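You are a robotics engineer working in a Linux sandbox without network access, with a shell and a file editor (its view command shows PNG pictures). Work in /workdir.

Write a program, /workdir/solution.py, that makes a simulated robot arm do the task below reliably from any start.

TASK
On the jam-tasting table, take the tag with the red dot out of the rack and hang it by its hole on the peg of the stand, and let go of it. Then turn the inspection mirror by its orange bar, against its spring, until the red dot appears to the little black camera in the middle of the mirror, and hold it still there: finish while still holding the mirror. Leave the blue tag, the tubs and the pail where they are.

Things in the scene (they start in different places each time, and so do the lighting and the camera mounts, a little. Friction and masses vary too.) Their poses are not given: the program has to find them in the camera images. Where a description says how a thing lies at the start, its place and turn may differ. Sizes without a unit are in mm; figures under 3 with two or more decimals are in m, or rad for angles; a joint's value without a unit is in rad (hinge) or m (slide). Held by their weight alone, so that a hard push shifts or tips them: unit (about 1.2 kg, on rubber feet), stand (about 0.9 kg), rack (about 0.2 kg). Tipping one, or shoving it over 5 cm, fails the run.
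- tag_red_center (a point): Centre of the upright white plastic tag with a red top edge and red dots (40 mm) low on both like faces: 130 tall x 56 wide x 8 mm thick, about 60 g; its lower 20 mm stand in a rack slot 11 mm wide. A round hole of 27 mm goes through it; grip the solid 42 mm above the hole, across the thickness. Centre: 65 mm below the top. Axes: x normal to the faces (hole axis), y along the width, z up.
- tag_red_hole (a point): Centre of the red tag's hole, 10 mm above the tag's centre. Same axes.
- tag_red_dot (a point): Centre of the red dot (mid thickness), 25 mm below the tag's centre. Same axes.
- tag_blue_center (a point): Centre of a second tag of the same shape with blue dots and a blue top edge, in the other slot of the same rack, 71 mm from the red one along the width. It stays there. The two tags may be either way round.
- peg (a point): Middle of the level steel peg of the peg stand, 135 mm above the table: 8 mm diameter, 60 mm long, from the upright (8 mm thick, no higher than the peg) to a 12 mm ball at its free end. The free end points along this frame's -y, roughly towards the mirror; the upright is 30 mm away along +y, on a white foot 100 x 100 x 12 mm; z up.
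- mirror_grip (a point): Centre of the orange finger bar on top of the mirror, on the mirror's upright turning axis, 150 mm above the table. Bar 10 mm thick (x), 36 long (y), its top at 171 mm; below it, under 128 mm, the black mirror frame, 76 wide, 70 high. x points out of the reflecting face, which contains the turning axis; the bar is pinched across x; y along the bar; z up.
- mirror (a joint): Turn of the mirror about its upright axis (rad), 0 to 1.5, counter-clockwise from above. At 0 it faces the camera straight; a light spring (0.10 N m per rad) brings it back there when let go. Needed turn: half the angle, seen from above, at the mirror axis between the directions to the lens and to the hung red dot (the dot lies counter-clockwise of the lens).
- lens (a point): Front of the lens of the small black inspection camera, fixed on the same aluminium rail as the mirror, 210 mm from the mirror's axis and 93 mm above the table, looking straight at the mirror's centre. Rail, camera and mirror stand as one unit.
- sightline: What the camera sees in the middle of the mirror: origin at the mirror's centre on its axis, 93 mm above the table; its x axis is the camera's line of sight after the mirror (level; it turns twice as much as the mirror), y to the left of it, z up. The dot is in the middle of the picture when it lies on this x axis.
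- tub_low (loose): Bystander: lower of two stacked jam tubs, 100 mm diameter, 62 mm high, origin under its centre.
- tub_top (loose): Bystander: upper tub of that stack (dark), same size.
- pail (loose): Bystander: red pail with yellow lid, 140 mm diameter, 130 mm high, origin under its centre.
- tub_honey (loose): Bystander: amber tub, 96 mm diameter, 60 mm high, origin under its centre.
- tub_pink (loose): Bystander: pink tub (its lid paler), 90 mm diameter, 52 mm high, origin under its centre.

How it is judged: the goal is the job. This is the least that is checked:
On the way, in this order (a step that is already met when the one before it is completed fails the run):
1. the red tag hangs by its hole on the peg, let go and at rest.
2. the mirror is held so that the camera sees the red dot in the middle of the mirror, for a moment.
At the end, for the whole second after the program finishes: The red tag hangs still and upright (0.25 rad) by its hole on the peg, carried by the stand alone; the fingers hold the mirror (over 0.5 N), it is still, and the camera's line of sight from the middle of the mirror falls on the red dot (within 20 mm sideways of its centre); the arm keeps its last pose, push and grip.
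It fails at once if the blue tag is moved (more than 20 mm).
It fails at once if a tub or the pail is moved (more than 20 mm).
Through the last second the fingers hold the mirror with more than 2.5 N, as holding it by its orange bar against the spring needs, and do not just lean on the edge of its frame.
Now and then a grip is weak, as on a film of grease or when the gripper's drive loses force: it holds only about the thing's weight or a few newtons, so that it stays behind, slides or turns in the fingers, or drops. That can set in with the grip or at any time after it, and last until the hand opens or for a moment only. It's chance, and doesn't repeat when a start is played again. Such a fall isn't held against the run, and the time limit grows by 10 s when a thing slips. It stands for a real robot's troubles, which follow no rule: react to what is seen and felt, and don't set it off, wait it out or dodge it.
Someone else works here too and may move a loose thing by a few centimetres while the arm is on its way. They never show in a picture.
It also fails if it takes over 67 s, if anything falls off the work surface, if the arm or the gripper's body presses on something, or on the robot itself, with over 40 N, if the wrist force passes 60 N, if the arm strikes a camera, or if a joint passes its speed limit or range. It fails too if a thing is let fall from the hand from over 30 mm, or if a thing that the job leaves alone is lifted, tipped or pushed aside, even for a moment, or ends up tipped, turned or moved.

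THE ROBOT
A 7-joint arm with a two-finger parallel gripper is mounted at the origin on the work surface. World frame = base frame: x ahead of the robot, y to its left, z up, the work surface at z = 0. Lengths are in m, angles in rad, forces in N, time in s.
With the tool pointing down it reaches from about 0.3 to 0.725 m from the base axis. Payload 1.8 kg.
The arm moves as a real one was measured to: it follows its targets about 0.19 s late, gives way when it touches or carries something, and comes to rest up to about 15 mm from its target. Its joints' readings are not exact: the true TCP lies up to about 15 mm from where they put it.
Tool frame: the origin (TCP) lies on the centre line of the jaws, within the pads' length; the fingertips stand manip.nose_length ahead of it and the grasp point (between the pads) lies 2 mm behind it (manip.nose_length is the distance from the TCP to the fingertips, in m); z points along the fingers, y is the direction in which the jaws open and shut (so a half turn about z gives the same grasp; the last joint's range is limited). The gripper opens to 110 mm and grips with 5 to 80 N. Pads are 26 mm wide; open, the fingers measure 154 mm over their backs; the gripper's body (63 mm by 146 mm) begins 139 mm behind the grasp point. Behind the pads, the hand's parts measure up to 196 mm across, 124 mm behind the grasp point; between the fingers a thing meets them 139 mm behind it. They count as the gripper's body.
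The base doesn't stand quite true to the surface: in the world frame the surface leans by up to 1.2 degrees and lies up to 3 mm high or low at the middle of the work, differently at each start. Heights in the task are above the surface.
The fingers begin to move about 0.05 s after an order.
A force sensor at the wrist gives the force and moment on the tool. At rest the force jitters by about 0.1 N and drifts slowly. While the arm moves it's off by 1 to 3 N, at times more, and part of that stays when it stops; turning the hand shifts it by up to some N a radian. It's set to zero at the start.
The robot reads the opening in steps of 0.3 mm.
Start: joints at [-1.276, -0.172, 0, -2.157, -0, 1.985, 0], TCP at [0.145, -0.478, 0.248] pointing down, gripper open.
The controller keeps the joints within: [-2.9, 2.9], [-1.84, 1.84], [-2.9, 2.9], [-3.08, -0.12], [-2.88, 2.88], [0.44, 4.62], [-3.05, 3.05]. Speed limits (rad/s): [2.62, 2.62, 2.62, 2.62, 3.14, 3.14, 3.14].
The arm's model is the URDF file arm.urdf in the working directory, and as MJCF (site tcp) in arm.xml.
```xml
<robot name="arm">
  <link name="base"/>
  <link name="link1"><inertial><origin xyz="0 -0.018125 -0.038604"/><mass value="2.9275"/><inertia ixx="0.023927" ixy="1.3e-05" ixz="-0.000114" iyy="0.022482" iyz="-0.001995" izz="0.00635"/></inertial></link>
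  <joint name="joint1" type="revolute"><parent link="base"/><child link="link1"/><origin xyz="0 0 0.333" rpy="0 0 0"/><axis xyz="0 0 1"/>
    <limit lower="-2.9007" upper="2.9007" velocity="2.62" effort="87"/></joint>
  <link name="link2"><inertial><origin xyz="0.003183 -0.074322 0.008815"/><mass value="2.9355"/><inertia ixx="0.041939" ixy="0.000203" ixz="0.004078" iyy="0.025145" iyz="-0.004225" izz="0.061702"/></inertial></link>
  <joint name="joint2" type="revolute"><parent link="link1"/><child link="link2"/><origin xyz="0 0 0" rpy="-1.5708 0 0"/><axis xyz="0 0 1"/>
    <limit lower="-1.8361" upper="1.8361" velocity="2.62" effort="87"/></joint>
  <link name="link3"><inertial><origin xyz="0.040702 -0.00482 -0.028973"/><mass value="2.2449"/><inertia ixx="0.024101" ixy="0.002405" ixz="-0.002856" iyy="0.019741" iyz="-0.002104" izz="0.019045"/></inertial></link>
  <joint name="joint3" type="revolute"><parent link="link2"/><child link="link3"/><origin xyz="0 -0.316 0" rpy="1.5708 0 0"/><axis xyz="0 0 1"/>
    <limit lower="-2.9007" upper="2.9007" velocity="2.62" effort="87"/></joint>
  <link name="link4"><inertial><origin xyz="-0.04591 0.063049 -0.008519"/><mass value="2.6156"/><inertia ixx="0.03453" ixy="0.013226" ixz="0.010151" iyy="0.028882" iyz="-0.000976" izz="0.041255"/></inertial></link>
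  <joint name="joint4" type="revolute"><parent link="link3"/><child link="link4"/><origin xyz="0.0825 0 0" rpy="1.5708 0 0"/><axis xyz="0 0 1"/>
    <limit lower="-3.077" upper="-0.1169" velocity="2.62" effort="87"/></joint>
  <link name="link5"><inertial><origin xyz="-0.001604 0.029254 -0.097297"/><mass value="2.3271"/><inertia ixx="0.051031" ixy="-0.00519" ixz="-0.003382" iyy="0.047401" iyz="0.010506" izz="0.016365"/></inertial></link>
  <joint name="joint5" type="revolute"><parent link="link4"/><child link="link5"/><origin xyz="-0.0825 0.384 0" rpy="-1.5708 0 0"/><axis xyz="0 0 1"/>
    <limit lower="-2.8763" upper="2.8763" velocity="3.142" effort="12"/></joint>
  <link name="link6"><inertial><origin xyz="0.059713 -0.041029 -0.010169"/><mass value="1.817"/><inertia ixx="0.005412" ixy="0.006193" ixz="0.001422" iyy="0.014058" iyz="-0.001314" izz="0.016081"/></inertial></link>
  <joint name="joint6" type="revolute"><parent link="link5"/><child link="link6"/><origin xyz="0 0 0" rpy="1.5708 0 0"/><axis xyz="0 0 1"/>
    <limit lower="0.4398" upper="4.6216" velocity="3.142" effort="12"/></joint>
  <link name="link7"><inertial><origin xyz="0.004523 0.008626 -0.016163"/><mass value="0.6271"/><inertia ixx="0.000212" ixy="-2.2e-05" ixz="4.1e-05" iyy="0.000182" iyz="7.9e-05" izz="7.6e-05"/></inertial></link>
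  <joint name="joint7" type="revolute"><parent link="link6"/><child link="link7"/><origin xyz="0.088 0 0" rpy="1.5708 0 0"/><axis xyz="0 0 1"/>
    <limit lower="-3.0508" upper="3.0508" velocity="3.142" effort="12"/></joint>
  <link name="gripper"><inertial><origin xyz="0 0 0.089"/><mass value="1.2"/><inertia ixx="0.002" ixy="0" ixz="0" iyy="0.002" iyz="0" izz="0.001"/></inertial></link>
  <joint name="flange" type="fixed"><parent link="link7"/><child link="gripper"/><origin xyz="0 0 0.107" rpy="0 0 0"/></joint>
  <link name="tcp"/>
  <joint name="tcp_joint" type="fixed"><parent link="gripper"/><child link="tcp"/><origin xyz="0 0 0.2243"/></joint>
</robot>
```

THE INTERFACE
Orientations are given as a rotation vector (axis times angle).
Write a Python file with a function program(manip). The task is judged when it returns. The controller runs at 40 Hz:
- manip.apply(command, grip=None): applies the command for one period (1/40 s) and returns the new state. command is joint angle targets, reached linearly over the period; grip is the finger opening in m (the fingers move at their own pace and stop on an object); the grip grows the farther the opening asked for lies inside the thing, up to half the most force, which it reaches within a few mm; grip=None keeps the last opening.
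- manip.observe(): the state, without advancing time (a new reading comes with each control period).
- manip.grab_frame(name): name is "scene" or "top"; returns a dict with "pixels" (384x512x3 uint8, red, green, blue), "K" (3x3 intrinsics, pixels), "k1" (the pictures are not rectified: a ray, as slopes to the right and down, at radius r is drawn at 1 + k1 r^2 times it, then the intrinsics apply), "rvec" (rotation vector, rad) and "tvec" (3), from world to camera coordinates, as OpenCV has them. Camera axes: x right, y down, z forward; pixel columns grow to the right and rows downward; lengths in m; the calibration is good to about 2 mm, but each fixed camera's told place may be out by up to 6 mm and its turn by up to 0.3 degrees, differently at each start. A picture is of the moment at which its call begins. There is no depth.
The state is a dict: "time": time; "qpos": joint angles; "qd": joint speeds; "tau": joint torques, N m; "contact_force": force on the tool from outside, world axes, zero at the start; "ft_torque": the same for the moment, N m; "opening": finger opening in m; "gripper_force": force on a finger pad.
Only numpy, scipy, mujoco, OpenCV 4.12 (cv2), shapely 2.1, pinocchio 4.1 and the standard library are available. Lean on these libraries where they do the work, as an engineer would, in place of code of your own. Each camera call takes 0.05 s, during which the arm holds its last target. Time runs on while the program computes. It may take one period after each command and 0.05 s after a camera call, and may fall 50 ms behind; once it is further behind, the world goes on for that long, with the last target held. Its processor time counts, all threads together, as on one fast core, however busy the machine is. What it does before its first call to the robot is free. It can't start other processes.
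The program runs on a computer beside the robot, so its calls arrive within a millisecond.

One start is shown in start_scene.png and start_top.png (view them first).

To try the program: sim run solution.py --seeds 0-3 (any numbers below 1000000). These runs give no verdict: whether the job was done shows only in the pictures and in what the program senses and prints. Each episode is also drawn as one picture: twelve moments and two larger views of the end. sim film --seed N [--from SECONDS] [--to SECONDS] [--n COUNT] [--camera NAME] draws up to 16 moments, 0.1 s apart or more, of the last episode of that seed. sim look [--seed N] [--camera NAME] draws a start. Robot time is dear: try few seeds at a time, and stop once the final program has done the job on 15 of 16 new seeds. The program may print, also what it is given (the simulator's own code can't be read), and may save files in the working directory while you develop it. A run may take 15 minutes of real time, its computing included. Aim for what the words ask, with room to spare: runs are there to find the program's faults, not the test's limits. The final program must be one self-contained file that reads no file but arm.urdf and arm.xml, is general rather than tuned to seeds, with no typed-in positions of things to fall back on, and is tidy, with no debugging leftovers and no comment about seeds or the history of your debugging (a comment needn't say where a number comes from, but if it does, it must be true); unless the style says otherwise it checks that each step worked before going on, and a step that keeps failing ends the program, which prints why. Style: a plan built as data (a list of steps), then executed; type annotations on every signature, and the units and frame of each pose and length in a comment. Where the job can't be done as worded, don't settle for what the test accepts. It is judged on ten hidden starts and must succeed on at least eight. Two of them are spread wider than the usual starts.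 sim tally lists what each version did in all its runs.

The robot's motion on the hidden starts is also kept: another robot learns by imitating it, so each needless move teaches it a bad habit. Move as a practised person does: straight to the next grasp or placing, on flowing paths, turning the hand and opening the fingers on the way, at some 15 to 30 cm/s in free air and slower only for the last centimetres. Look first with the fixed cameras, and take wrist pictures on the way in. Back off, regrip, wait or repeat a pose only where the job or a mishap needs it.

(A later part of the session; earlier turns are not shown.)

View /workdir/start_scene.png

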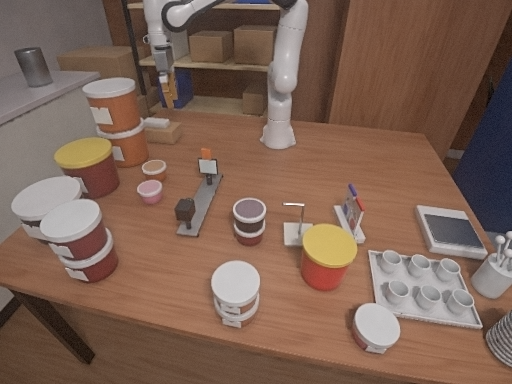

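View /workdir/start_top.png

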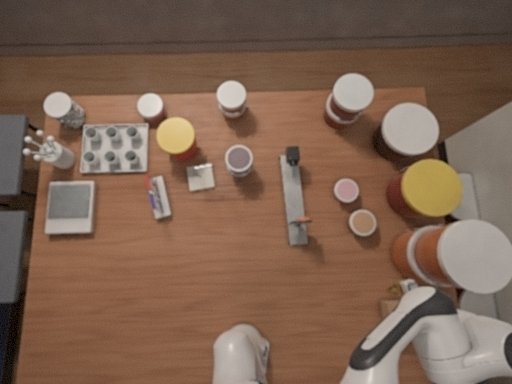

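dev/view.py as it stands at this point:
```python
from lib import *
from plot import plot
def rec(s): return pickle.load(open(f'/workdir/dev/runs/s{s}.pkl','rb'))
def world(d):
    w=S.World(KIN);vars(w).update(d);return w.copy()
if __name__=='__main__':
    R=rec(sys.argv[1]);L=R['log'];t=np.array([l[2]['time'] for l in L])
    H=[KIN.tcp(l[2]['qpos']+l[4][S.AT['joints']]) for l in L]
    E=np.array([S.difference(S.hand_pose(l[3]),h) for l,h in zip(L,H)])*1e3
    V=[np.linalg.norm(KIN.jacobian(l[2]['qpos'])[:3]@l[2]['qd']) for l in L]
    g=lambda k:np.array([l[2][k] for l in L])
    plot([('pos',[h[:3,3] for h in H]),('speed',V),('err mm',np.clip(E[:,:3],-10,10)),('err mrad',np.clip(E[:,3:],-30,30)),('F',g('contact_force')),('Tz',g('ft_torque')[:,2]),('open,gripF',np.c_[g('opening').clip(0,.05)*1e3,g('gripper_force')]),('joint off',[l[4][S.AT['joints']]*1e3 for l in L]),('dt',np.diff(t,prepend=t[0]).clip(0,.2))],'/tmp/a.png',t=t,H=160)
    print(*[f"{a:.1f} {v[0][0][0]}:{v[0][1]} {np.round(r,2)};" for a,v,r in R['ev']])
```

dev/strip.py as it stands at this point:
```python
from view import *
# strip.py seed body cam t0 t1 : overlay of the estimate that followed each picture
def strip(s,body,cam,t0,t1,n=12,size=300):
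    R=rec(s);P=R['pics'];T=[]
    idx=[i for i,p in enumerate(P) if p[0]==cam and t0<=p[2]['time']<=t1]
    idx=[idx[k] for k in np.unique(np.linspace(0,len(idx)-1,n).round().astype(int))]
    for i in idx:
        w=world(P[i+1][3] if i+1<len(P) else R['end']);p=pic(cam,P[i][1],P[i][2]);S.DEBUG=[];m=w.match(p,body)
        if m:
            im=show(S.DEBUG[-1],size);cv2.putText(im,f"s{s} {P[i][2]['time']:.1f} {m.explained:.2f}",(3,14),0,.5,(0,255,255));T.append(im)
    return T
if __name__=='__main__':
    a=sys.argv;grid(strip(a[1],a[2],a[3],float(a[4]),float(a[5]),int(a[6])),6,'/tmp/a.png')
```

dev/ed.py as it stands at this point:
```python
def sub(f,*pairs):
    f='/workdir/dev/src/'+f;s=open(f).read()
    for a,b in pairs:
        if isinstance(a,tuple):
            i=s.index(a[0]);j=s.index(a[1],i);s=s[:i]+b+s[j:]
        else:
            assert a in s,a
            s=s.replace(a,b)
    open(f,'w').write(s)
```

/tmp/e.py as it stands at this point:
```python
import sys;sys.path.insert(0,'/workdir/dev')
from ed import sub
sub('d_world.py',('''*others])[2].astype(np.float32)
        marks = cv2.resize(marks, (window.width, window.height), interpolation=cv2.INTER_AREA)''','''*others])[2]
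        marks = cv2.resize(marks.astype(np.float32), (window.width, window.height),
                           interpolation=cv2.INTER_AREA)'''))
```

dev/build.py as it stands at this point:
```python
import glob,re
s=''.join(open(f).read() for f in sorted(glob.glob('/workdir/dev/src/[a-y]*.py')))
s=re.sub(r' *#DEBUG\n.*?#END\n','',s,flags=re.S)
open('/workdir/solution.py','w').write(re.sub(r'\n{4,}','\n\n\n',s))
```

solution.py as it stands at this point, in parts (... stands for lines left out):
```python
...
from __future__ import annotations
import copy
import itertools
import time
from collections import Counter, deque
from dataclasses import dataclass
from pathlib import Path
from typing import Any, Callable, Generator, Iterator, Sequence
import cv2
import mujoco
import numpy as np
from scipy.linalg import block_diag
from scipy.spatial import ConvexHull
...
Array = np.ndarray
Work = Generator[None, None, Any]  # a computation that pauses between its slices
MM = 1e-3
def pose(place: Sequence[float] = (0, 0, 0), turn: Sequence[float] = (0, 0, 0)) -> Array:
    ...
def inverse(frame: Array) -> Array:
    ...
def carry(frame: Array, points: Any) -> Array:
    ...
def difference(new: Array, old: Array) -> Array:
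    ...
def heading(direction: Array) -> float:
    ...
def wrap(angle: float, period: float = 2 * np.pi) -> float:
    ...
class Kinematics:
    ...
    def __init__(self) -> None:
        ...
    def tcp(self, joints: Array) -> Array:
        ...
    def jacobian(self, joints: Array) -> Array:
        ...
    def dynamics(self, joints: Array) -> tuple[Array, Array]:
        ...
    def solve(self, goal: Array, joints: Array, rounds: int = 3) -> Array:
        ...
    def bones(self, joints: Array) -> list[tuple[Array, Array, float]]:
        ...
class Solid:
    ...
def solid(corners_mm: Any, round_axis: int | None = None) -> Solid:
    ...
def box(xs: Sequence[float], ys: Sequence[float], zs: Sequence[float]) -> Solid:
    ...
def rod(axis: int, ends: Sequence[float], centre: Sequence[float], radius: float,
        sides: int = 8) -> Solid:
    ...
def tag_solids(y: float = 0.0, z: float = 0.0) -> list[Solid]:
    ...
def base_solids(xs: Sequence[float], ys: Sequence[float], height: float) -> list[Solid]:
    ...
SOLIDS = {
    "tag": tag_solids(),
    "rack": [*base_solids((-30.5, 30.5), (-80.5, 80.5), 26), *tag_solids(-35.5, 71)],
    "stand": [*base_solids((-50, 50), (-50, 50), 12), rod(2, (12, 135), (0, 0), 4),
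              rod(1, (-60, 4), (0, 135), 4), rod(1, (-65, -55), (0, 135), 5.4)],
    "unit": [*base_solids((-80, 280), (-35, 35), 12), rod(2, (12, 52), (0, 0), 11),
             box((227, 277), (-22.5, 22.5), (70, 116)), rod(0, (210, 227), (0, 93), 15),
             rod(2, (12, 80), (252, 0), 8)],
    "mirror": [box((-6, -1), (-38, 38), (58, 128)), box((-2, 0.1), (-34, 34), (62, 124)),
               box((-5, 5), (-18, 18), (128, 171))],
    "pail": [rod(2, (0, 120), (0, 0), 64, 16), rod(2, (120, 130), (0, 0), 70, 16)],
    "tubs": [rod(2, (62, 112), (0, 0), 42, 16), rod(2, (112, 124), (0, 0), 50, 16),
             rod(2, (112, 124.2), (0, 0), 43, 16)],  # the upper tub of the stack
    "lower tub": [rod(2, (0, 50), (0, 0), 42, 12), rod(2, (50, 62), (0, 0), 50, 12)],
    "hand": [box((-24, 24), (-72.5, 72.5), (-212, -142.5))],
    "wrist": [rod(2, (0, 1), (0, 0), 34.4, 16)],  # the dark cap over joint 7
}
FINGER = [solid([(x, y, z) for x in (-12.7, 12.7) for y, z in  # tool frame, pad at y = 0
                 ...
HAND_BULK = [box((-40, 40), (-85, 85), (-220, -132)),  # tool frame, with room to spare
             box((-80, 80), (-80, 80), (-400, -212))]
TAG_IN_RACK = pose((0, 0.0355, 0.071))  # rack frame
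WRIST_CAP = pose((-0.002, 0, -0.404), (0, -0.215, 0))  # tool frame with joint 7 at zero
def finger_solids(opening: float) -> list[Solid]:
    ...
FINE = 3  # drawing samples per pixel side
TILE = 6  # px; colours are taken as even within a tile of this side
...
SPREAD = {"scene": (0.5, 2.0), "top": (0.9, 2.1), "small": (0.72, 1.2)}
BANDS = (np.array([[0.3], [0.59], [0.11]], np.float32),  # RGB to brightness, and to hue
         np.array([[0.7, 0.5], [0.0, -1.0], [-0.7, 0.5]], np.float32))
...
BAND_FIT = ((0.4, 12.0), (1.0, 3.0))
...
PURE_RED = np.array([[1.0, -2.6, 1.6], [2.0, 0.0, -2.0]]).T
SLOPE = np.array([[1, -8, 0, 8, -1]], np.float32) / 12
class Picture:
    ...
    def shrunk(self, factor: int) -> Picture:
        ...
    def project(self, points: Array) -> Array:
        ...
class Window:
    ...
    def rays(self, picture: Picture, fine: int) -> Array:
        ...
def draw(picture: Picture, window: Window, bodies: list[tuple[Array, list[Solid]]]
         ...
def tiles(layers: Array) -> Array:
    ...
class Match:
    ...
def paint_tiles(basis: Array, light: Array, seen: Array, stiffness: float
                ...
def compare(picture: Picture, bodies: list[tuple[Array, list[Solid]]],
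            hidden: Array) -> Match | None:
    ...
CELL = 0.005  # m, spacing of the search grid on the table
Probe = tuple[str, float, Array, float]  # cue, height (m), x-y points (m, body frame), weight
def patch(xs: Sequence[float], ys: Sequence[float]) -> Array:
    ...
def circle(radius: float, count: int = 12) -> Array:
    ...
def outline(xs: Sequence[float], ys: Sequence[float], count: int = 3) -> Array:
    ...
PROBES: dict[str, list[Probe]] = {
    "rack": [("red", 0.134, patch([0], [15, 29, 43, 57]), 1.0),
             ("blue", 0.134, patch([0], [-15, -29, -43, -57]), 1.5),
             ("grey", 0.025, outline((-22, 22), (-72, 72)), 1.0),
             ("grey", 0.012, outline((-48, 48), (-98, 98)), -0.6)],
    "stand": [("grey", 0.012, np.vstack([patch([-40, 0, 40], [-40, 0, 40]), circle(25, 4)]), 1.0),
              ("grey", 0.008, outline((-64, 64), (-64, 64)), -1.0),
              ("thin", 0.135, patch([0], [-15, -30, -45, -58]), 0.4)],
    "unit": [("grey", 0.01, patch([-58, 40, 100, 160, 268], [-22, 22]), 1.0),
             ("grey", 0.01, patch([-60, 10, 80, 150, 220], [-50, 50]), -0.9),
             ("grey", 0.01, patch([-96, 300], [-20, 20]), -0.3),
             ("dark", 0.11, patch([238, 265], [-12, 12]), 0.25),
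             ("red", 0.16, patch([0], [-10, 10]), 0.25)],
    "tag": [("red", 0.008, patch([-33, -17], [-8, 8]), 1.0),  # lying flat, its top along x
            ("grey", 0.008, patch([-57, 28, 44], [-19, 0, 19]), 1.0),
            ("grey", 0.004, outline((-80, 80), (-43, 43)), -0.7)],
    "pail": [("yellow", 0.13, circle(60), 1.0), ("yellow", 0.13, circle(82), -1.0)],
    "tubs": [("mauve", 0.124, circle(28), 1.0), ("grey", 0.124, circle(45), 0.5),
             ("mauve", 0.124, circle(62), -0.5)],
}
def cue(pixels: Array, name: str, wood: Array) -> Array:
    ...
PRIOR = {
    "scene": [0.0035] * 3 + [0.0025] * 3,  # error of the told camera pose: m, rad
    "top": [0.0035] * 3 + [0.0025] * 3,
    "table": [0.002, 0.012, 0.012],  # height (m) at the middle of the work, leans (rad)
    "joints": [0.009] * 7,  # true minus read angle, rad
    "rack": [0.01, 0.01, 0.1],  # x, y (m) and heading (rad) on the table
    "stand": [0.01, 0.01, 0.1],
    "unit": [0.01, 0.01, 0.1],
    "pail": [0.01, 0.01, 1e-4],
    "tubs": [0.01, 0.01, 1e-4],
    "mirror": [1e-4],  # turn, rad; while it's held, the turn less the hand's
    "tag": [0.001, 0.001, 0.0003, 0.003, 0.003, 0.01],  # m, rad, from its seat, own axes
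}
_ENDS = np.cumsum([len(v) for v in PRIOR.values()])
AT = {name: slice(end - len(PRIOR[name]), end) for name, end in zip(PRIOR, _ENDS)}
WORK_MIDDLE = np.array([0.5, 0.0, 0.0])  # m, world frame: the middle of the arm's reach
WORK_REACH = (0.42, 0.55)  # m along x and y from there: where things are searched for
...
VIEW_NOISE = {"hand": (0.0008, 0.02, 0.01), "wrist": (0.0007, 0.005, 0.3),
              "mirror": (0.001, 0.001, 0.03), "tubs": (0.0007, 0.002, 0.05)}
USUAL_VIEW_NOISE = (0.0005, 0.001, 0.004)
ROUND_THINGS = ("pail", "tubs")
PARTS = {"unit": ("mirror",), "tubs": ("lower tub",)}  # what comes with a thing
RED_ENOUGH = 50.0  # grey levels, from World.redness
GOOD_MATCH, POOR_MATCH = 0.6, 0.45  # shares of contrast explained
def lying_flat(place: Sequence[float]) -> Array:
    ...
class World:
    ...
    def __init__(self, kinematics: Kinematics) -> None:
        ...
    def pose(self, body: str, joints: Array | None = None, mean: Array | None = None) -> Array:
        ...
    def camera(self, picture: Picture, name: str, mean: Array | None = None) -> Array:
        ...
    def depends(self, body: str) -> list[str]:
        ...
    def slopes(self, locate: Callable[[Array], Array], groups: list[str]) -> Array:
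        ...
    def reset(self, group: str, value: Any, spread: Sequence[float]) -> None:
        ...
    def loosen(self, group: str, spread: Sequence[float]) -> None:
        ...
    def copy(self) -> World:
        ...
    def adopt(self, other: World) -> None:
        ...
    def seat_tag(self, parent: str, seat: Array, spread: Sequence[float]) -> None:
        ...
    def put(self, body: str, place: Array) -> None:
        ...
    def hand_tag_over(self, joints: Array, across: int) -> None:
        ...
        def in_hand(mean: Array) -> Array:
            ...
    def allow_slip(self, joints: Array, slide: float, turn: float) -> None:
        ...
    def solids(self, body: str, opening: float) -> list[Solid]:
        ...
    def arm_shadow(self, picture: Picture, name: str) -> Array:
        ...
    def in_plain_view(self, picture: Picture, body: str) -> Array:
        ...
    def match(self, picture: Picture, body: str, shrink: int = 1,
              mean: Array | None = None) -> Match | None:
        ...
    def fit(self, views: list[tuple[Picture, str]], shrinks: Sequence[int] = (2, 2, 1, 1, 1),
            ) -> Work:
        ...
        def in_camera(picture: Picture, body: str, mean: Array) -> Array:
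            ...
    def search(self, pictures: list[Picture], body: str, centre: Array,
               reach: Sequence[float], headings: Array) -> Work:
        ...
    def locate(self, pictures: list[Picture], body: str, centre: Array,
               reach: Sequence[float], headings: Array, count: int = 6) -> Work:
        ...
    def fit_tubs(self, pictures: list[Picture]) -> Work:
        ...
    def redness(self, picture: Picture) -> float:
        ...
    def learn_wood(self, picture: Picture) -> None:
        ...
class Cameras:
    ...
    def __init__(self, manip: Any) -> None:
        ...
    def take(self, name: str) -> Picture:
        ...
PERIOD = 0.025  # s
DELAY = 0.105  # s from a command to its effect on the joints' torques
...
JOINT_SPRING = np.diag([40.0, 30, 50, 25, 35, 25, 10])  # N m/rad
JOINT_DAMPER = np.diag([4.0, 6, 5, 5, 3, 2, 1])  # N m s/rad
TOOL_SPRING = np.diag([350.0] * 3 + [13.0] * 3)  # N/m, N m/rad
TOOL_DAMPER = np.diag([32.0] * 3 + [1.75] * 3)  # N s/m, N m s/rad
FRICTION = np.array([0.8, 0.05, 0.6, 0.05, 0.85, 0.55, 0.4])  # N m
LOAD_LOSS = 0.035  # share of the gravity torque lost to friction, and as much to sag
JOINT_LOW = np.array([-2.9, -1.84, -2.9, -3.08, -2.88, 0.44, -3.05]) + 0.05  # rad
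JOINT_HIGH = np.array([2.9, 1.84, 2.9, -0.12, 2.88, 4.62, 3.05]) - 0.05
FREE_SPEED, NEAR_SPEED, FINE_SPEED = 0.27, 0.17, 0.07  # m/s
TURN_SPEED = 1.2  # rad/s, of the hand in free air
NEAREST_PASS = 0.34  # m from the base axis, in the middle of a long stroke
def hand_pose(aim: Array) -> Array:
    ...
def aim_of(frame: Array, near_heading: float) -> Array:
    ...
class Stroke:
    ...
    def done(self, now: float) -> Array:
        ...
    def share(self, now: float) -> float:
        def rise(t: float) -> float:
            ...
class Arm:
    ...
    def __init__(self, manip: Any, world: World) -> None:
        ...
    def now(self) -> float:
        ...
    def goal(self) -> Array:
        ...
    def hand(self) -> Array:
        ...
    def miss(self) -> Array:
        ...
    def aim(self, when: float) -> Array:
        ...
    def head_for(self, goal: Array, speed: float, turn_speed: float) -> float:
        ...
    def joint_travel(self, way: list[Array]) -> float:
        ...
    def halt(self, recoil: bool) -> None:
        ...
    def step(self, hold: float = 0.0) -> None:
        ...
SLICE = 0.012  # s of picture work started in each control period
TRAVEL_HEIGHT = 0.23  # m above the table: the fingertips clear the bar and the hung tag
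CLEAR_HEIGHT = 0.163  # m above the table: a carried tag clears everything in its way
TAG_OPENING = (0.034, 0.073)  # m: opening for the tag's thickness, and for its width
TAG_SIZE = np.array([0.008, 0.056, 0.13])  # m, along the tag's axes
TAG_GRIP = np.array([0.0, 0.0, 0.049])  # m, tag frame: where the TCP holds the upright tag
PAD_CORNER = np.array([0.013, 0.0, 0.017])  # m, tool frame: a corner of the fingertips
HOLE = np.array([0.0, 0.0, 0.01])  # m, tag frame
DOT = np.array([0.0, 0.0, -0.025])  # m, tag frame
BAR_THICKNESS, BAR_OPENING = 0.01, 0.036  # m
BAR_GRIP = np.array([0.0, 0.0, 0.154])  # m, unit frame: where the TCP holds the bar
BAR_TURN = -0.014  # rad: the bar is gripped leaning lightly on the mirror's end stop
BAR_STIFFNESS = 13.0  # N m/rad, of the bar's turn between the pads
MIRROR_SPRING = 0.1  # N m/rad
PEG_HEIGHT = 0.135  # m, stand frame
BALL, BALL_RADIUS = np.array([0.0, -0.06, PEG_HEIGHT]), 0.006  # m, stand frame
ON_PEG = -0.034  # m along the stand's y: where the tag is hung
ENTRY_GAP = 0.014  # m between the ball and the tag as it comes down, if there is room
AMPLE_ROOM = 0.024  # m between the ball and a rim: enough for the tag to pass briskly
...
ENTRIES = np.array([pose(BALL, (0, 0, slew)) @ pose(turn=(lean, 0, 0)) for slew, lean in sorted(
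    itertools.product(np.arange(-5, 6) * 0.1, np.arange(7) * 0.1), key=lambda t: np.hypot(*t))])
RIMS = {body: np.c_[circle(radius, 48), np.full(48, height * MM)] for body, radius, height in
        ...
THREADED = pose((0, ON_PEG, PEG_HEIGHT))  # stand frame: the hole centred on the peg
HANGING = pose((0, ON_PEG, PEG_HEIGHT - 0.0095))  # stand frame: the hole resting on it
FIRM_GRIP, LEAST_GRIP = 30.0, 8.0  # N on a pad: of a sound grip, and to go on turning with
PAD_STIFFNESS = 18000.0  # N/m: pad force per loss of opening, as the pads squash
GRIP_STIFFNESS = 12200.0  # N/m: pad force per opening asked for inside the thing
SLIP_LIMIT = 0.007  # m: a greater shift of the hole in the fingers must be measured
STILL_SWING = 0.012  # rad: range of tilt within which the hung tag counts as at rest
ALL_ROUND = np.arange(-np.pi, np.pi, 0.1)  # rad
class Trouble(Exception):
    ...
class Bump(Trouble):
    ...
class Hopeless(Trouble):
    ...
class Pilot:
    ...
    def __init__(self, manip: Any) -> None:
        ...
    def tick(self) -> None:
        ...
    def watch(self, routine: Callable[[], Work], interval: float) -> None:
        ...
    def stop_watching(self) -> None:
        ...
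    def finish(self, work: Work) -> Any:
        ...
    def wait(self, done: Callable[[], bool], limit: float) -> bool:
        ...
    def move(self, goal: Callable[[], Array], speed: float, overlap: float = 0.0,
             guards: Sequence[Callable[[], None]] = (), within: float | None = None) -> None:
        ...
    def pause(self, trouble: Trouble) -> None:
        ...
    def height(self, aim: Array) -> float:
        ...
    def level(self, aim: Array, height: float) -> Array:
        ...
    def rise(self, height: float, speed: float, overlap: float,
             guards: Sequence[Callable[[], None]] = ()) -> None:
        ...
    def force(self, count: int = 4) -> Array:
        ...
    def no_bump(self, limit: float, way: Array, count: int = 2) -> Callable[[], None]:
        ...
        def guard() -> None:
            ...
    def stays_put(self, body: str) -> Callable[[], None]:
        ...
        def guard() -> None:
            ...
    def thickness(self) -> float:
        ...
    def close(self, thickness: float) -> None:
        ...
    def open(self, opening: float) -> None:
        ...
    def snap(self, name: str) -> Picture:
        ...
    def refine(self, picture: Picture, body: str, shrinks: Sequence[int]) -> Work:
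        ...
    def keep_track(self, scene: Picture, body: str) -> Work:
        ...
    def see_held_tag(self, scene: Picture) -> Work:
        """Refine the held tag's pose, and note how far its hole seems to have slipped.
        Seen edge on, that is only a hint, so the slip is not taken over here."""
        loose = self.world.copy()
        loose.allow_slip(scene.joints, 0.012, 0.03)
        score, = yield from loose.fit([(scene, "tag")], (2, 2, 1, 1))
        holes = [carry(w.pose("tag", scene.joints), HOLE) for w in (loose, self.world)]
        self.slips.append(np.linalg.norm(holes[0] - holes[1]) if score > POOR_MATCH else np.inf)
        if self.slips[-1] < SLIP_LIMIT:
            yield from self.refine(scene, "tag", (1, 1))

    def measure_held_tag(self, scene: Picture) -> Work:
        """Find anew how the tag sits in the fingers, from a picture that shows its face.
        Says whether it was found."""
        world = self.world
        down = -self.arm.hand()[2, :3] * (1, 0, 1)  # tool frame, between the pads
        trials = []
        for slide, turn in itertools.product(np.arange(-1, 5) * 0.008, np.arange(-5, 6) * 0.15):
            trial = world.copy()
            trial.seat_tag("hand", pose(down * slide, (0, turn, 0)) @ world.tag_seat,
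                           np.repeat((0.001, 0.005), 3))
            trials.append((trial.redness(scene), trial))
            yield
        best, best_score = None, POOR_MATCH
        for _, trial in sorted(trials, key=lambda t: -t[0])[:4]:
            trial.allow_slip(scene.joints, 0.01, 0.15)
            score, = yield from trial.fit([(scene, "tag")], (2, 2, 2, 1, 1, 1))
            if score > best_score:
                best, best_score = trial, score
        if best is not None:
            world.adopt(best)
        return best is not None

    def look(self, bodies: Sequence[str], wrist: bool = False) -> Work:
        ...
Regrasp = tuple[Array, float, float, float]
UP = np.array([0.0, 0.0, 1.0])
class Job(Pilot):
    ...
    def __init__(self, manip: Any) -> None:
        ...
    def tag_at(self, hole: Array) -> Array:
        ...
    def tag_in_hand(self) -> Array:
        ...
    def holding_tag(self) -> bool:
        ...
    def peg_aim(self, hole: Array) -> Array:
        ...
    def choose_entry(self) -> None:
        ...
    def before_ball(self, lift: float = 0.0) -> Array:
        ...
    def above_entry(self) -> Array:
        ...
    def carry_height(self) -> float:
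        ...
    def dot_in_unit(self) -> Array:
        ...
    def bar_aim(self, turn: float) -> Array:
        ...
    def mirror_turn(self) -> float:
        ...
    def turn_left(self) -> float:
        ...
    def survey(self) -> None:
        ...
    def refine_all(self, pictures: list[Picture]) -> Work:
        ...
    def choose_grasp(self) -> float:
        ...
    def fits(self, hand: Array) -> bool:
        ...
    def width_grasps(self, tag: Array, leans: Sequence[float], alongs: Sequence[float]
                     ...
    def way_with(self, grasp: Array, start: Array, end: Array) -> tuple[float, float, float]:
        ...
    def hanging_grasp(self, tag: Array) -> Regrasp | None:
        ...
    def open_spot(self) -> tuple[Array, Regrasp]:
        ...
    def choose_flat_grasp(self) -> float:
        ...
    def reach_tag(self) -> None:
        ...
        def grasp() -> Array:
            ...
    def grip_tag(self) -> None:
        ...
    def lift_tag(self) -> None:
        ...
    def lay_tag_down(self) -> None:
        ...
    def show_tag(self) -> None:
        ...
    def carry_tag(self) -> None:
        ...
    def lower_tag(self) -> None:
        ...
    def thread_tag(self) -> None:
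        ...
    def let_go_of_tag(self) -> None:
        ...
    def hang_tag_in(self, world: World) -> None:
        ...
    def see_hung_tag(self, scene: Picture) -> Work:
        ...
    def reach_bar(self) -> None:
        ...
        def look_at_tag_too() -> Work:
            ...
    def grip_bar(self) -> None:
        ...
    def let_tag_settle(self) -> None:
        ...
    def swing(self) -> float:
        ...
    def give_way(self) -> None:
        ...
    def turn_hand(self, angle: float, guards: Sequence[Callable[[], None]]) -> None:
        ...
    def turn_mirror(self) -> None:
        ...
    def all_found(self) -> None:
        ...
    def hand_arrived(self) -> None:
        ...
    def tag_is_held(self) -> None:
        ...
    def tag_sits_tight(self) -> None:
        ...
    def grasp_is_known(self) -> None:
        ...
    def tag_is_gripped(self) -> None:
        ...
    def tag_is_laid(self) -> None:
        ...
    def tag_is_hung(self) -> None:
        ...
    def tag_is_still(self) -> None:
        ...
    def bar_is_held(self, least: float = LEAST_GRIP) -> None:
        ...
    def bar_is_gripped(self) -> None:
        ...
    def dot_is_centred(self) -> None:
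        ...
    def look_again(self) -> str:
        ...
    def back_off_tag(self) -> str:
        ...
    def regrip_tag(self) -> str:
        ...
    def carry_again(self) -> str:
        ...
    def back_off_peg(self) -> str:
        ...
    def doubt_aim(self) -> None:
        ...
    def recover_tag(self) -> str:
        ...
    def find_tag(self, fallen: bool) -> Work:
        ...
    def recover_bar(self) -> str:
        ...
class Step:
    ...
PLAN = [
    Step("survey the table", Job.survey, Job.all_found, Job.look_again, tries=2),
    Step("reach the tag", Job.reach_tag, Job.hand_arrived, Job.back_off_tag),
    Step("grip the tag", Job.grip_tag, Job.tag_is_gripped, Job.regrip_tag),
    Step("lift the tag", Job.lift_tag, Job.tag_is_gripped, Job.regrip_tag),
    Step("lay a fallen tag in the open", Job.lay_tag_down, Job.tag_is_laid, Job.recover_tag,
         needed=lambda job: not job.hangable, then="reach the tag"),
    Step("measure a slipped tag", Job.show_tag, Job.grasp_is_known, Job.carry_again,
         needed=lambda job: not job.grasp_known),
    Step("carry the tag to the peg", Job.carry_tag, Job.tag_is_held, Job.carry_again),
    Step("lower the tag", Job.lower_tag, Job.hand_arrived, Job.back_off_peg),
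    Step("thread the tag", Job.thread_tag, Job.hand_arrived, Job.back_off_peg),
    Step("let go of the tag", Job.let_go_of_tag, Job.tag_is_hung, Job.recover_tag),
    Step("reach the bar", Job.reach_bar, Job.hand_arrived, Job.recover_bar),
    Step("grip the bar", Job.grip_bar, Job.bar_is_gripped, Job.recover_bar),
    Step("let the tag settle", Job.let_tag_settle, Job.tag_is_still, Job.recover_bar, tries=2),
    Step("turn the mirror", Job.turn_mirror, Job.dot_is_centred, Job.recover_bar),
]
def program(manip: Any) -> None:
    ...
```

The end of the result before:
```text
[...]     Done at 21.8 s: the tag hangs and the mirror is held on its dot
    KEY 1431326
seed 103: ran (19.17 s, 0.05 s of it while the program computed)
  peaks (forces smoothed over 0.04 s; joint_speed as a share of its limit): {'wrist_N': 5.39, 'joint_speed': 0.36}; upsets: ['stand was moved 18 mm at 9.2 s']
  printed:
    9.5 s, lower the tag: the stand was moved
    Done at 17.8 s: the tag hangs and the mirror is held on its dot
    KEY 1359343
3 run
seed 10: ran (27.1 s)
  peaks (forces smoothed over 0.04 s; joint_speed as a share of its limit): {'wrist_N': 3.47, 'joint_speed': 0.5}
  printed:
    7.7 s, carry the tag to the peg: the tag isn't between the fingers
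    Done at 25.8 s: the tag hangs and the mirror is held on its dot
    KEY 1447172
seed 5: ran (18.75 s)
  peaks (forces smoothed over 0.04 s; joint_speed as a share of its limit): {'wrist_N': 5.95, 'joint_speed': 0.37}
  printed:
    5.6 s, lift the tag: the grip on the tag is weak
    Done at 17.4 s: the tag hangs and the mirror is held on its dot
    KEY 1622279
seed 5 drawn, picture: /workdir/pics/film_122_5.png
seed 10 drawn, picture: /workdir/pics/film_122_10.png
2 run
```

```bash
cd /workdir/dev; cat > hint.py <<'E'
from view import *
from strip import strip
for s in sys.argv[1:]:
    R=rec(s);o=[]
    for i,(n,f,st,wd) in enumerate(R['pics']):
        if n!='scene' or wd['tag_parent']!='hand': continue
        w=world(wd);p=pic(n,f,st);t=w.copy();sc=run(t.fit([(p,'hand')],(2,1,1)));w=t
        l=w.copy();l.allow_slip(p.joints,.012,.03);sc,=run(l.fit([(p,'tag')],(2,2,1,1)))
        d=w.pose('tag',p.joints)[:3,:3].T@(S.carry(l.pose('tag',p.joints),S.HOLE)-S.carry(w.pose('tag',p.joints),S.HOLE))*1e3
        o.append(f"{st['time']:.1f}:({d[1]:.0f},{d[2]:.0f}){w.match(p,'tag').explained*100:.0f}/{sc*100:.0f}")
    print(s,*o)
grid(strip(sys.argv[1],'tag','scene',6,12.5,18,250),6,'/tmp/a.png')
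E
OMP_NUM_THREADS=1 python hint.py 9 8 103 100 101 102 2 30 32 34 5
```

View /tmp/a.png

```text
9 5.5:(1,-1)70/70 6.1:(-0,-1)77/77 6.5:(-1,-0)79/81 7.0:(-1,-1)75/70 7.3:(-1,-1)55/56 7.6:(-1,1)64/67 7.8:(0,4)73/71 8.1:(-1,2)67/69 9.3:(-1,-3)44/44 9.6:(-0,0)51/51 9.8:(-0,-8)59/49 10.9:(-1,0)47/47 12.2:(-2,0)67/74 12.6:(-0,0)75/75 13.1:(0,-1)61/61 13.4:(-0,-3)55/57 13.7:(-0,-1)54/57 13.9:(0,-8)60/53 14.2:(0,-0)67/67 14.4:(-0,2)64/65 14.7:(-1,1)61/62 14.9:(0,-1)69/70 15.2:(0,-1)75/75
8 5.4:(-0,2)57/58 5.9:(-0,-3)63/66 6.3:(1,-3)55/55 6.8:(1,-0)58/60 7.2:(1,-1)61/59 7.4:(0,2)63/61 7.7:(2,1)66/67 7.9:(1,1)64/67 8.2:(-0,-0)67/66 8.6:(0,-0)75/75 8.9:(0,0)66/71 9.1:(0,1)65/65 9.4:(1,0)71/69 9.6:(0,-0)71/72 9.9:(0,2)66/71
103 6.3:(-1,-3)69/74 6.8:(-1,0)79/81 7.2:(-0,-1)82/81 7.7:(-1,-1)75/74 8.1:(-1,-0)74/75 8.6:(0,1)72/72 8.9:(-1,-2)71/72 9.1:(-1,-0)72/73 9.4:(-0,-1)65/66 10.4:(-0,-0)78/78 10.7:(-0,-1)78/77 10.9:(-1,1)82/83 11.2:(-0,-1)81/80 11.4:(0,-2)81/81
100 5.9:(-0,7)48/54 6.3:(-1,-0)58/64 6.8:(-1,1)56/72 7.2:(-0,4)54/62 7.7:(1,3)59/66 8.1:(1,-1)59/61 8.4:(2,-2)74/73 8.6:(1,-0)70/69 8.9:(1,1)66/67 9.1:(1,-1)74/74 9.4:(1,-4)70/72 9.6:(1,-3)73/80 9.9:(1,-4)70/72
101 5.8:(1,-4)57/62 7.3:(1,-1)62/71 7.8:(0,-4)77/82 8.2:(-1,-6)70/82 8.7:(-0,-5)70/76 9.1:(2,-5)65/70 9.5:(0,-5)72/72 9.8:(0,-5)66/71 10.0:(1,-4)71/74 10.3:(1,-2)69/77 10.5:(1,-3)74/75 10.8:(1,-2)70/78 11.0:(1,-3)70/73 11.3:(1,-3)72/74
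102 6.0:(1,1)57/74 6.5:(1,-1)78/83 6.9:(0,0)76/78 7.4:(1,-1)75/75 7.8:(0,-0)64/75 8.2:(1,-1)65/72 8.4:(1,0)73/74 8.7:(1,0)88/88 8.9:(1,-0)81/82 9.2:(1,-1)79/79 9.4:(1,-1)85/85 9.7:(1,-1)72/73 9.9:(1,1)87/86
2 5.5:(1,-4)71/64 6.0:(-0,-1)79/80 6.5:(-1,0)80/85 7.0:(-0,1)80/83 7.3:(-1,-0)81/82 7.5:(-1,-0)77/78 7.8:(-0,1)72/73 8.0:(-1,-0)76/75 8.3:(-0,-1)83/83 8.5:(-1,-0)74/74 8.8:(-1,-1)77/77 9.0:(-0,-1)81/79 9.3:(-1,0)82/84
30 6.1:(0,-0)74/76 6.5:(0,-2)84/85 7.0:(1,1)69/75 7.4:(-0,2)66/74 7.9:(-1,1)74/79 8.3:(-1,-1)69/70 8.7:(-1,1)70/67 8.9:(0,3)47/57 9.2:(-0,2)63/63 9.4:(-1,0)73/72 9.7:(0,1)62/63 9.9:(-0,2)63/63 10.2:(0,-4)59/61 10.4:(2,-1)68/72 10.7:(1,-0)67/67
32 5.8:(3,-9)42/70 6.2:(0,-5)53/54 8.6:(2,-4)52/71 9.0:(1,-4)71/75 9.4:(-0,1)75/80 9.9:(0,0)70/70 10.3:(0,0)57/57 10.7:(1,2)59/59 10.9:(-0,2)59/57 11.2:(0,2)53/55 11.4:(1,-1)62/62 11.7:(1,0)60/60 11.9:(-0,-1)60/60 12.2:(-0,-1)61/67 12.4:(-1,-1)69/69 12.7:(0,-3)66/67 12.9:(-0,-2)69/70 13.2:(0,-1)61/63 13.4:(1,1)69/71 13.7:(0,1)69/71 13.9:(1,2)72/72 14.2:(1,0)72/75 14.4:(1,0)74/74 14.7:(-0,2)77/65 14.9:(1,3)59/58
34 5.8:(1,-1)74/85 6.3:(0,0)87/87 6.7:(0,-0)87/88 7.2:(1,-0)85/85 7.7:(1,-0)83/82 8.1:(1,-1)79/79 8.4:(0,-1)81/82 8.7:(1,-0)78/85 8.9:(-0,-1)82/82 9.2:(-0,-1)80/79 9.4:(-0,-1)76/76 9.7:(-0,0)75/75 9.9:(0,-1)79/79 10.2:(0,-0)78/77
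5 5.8:(2,-10)64/73 7.6:(-0,-4)76/72 8.0:(-0,1)77/76 8.5:(-1,-0)74/76 8.9:(-1,-0)79/83 9.4:(-1,-0)75/82 9.7:(-0,0)77/77 9.9:(-0,0)79/79 10.2:(0,0)77/77 10.4:(-0,0)79/79 10.7:(-0,-0)80/80 10.9:(-0,-0)80/80 11.2:(-0,0)80/80 11.4:(-0,-0)81/78
```

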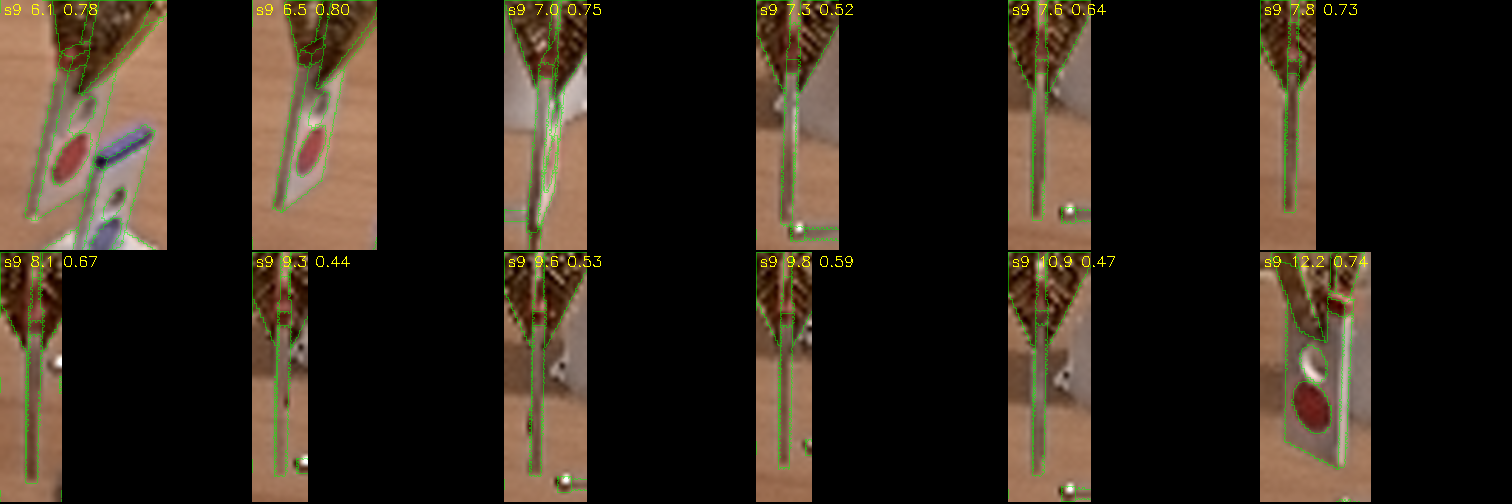

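```bash
cd /workdir; cat > /tmp/e.py <<'E'
import sys;sys.path.insert(0,'/workdir/dev')
from ed import sub
sub('f_job.py',
(('        loose = self.world.copy()\n        loose.allow','    def measure_held_tag'),'''        world, loose = self.world, self.world.copy()
        loose.allow_slip(scene.joints, 0.012, 0.03)
        score, = yield from loose.fit([(scene, "tag")], (2, 2, 1, 1))
        firm = world.match(scene, "tag")
        holes = [carry(w.pose("tag", scene.joints), HOLE) for w in (loose, world)]
        if firm is None or max(score, firm.explained) < 0.4:
            self.slips.append(np.inf)
        else:
            self.slips.append(np.linalg.norm(holes[0] - holes[1]) * (score > firm.explained))
        if self.slips[-1] < SLIP_LIMIT:
            yield from self.refine(scene, "tag", (1, 1))

'''))
E
python /tmp/e.py; python dev/build.py; python dev/lint.py; sed -n '/^class Pilot/,/^class Job/p' solution.py | head -150
```

View /workdir/pics/film_122_10.png

```text
unused program
import annotations
unusedvar search {'count', 'total', '_'}
{'__file__'}
set()
class Pilot:
    """Moves the arm and keeps the world up to date at the same time."""

    def __init__(self, manip: Any) -> None:
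        self.world = World(Kinematics())
        self.arm = Arm(manip, self.world)
        self.cameras = Cameras(manip)
        self.work: Work | None = None  # picture work running beside the motion
        self.routine: Callable[[], Work] | None = None  # picture work to repeat
        self.interval, self.routine_at = 0.0, -1.0  # s
        self.forces: deque[Array] = deque(maxlen=8)  # N, world axes
        self.twists: deque[float] = deque(maxlen=8)  # N m about the vertical
        self.slips: deque[float] = deque(maxlen=3)  # m: the latest hints of a slip
        self.scores: dict[str, float] = {}  # how well each thing's drawing last matched
        self.lost: set[str] = set()  # things that are plainly no longer where they were
        self.hand_seen = self.bumped = False

    # ---- time

    def tick(self) -> None:
        """One control period, with a slice of the picture work."""
        self.arm.step()
        self.forces.append(np.array(self.arm.state["contact_force"]))
        self.twists.append(float(self.arm.state["ft_torque"][2]))
        if self.work is None and self.routine and self.arm.now >= self.routine_at + self.interval:
            self.work, self.routine_at = self.routine(), self.arm.now
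        until = time.thread_time() + SLICE
        while self.work is not None and time.thread_time() < until:
            if next(self.work, "done") == "done":
                self.work = None

    def watch(self, routine: Callable[[], Work], interval: float) -> None:
        """Repeat some picture work at an interval (s) from now on."""
        self.routine, self.interval = routine, interval

    def stop_watching(self) -> None:
        self.work = self.routine = None
        self.lost.clear()

    def finish(self, work: Work) -> Any:
        """Run picture work to its end while the arm goes on; returns its result."""
        self.stop_watching()
        while True:
            until = time.thread_time() + SLICE
            try:
                while time.thread_time() < until:
                    next(work)
            except StopIteration as end:
                return end.value
            self.tick()

    def wait(self, done: Callable[[], bool], limit: float) -> bool:
        """Go on until a condition holds, for at most a time (s). Says whether it held."""
        until = self.arm.now + limit
        while not done():
            if self.arm.now >= until:
                return False
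            self.tick()
        return True

    # ---- moving

    def move(self, goal: Callable[[], Array], speed: float, overlap: float = 0.0,
             guards: Sequence[Callable[[], None]] = (), within: float | None = None) -> None:
        """Stroke to an aim at a speed (m/s), following its estimate as pictures come in.
        Returns `overlap` (s) before the end, so that the next stroke blends in; or, if
        `within` (m) is given, when the hand is that near. Guards raise Trouble."""
        arm = self.arm
        end = arm.now + arm.head_for(goal(), speed, TURN_SPEED * min(speed / NEAR_SPEED, 1)) - overlap
        while arm.now < end or (within and arm.now < end + 0.4
                                and np.linalg.norm(arm.miss()[:3]) > within):
            self.tick()
            for guard in guards:
                guard()
            change = np.abs(goal() - arm.goal)
            if change[:3].max() > 0.0003 or change[3:].max() > 0.001:
                span = arm.head_for(goal(), NEAR_SPEED, TURN_SPEED)
                if change[:3].max() > 0.008:
                    end = max(end, arm.now + span - overlap / 2)

    def pause(self, trouble: Trouble) -> None:
        """Stop the hand, and finish the search for anything that was moved."""
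        self.bumped = isinstance(trouble, Bump)
        self.arm.halt(recoil=self.bumped)
        self.wait(lambda: not self.lost, 2.0)
        self.stop_watching()

    def height(self, aim: Array) -> float:
        """Height (m) of an aim above the table."""
        return float(carry(inverse(self.world.pose("table")), aim[:3])[2])

    def level(self, aim: Array, height: float) -> Array:
        """The aim moved up or down to a height (m) above the table."""
        rise = self.world.pose("table")[:3, 2] * (height - self.height(aim))
        return aim + np.r_[rise, 0, 0, 0]

    def rise(self, height: float, speed: float, overlap: float,
             guards: Sequence[Callable[[], None]] = ()) -> None:
        """Go straight up to a height (m) above the table, if below it."""
        top = self.level(self.arm.goal, height)
        if self.height(self.arm.goal) < height - 0.005:
            self.move(lambda: top, speed, overlap, guards)

    def force(self, count: int = 4) -> Array:
        """Wrist force (N, world axes), averaged over the last periods."""
        return np.mean(list(self.forces)[-count:], axis=0)

    def no_bump(self, limit: float, way: Array, count: int = 2) -> Callable[[], None]:
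        """Guard against a rise of force (N) along a world direction, over some periods."""
        before = self.force(8)

        def guard() -> None:
            if way @ (self.force(count) - before) > limit:
                raise Bump("it ran into something")
        return guard

    def stays_put(self, body: str) -> Callable[[], None]:
        """Guard against a thing being moved while the hand closes in on it."""
        before = self.world.pose(body)

        def guard() -> None:
            change = difference(self.world.pose(body), before)
            if body in self.lost or np.linalg.norm(change[:3]) > 0.008 or abs(change[5]) > 0.1:
                raise Trouble(f"the {body} was moved")
        return guard

    def thickness(self) -> float:
        """Thickness (m) of what is between the pads."""
        return self.arm.state["opening"] + self.arm.state["gripper_force"] / PAD_STIFFNESS

    def close(self, thickness: float) -> None:
        """Grip a thing of a thickness (m), slowly over the last millimetres."""
        arm = self.arm
        for arm.grip in thickness + np.linspace(0.011, -0.002, 10):
            self.tick()
        arm.yielding, arm.grip = True, 0.0
        self.wait(lambda: arm.state["gripper_force"] > FIRM_GRIP, 0.3)

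    def open(self, opening: float) -> None:
        """Let go, to an opening (m)."""
        self.arm.grip = opening
        self.wait(lambda: self.arm.state["opening"] > opening - 0.008, 1.0)
        self.arm.yielding = False

    # ---- looking

    def snap(self, name: str) -> Picture:
        self.arm.step(hold=2 * PERIOD)
        return self.cameras.take(name)
```

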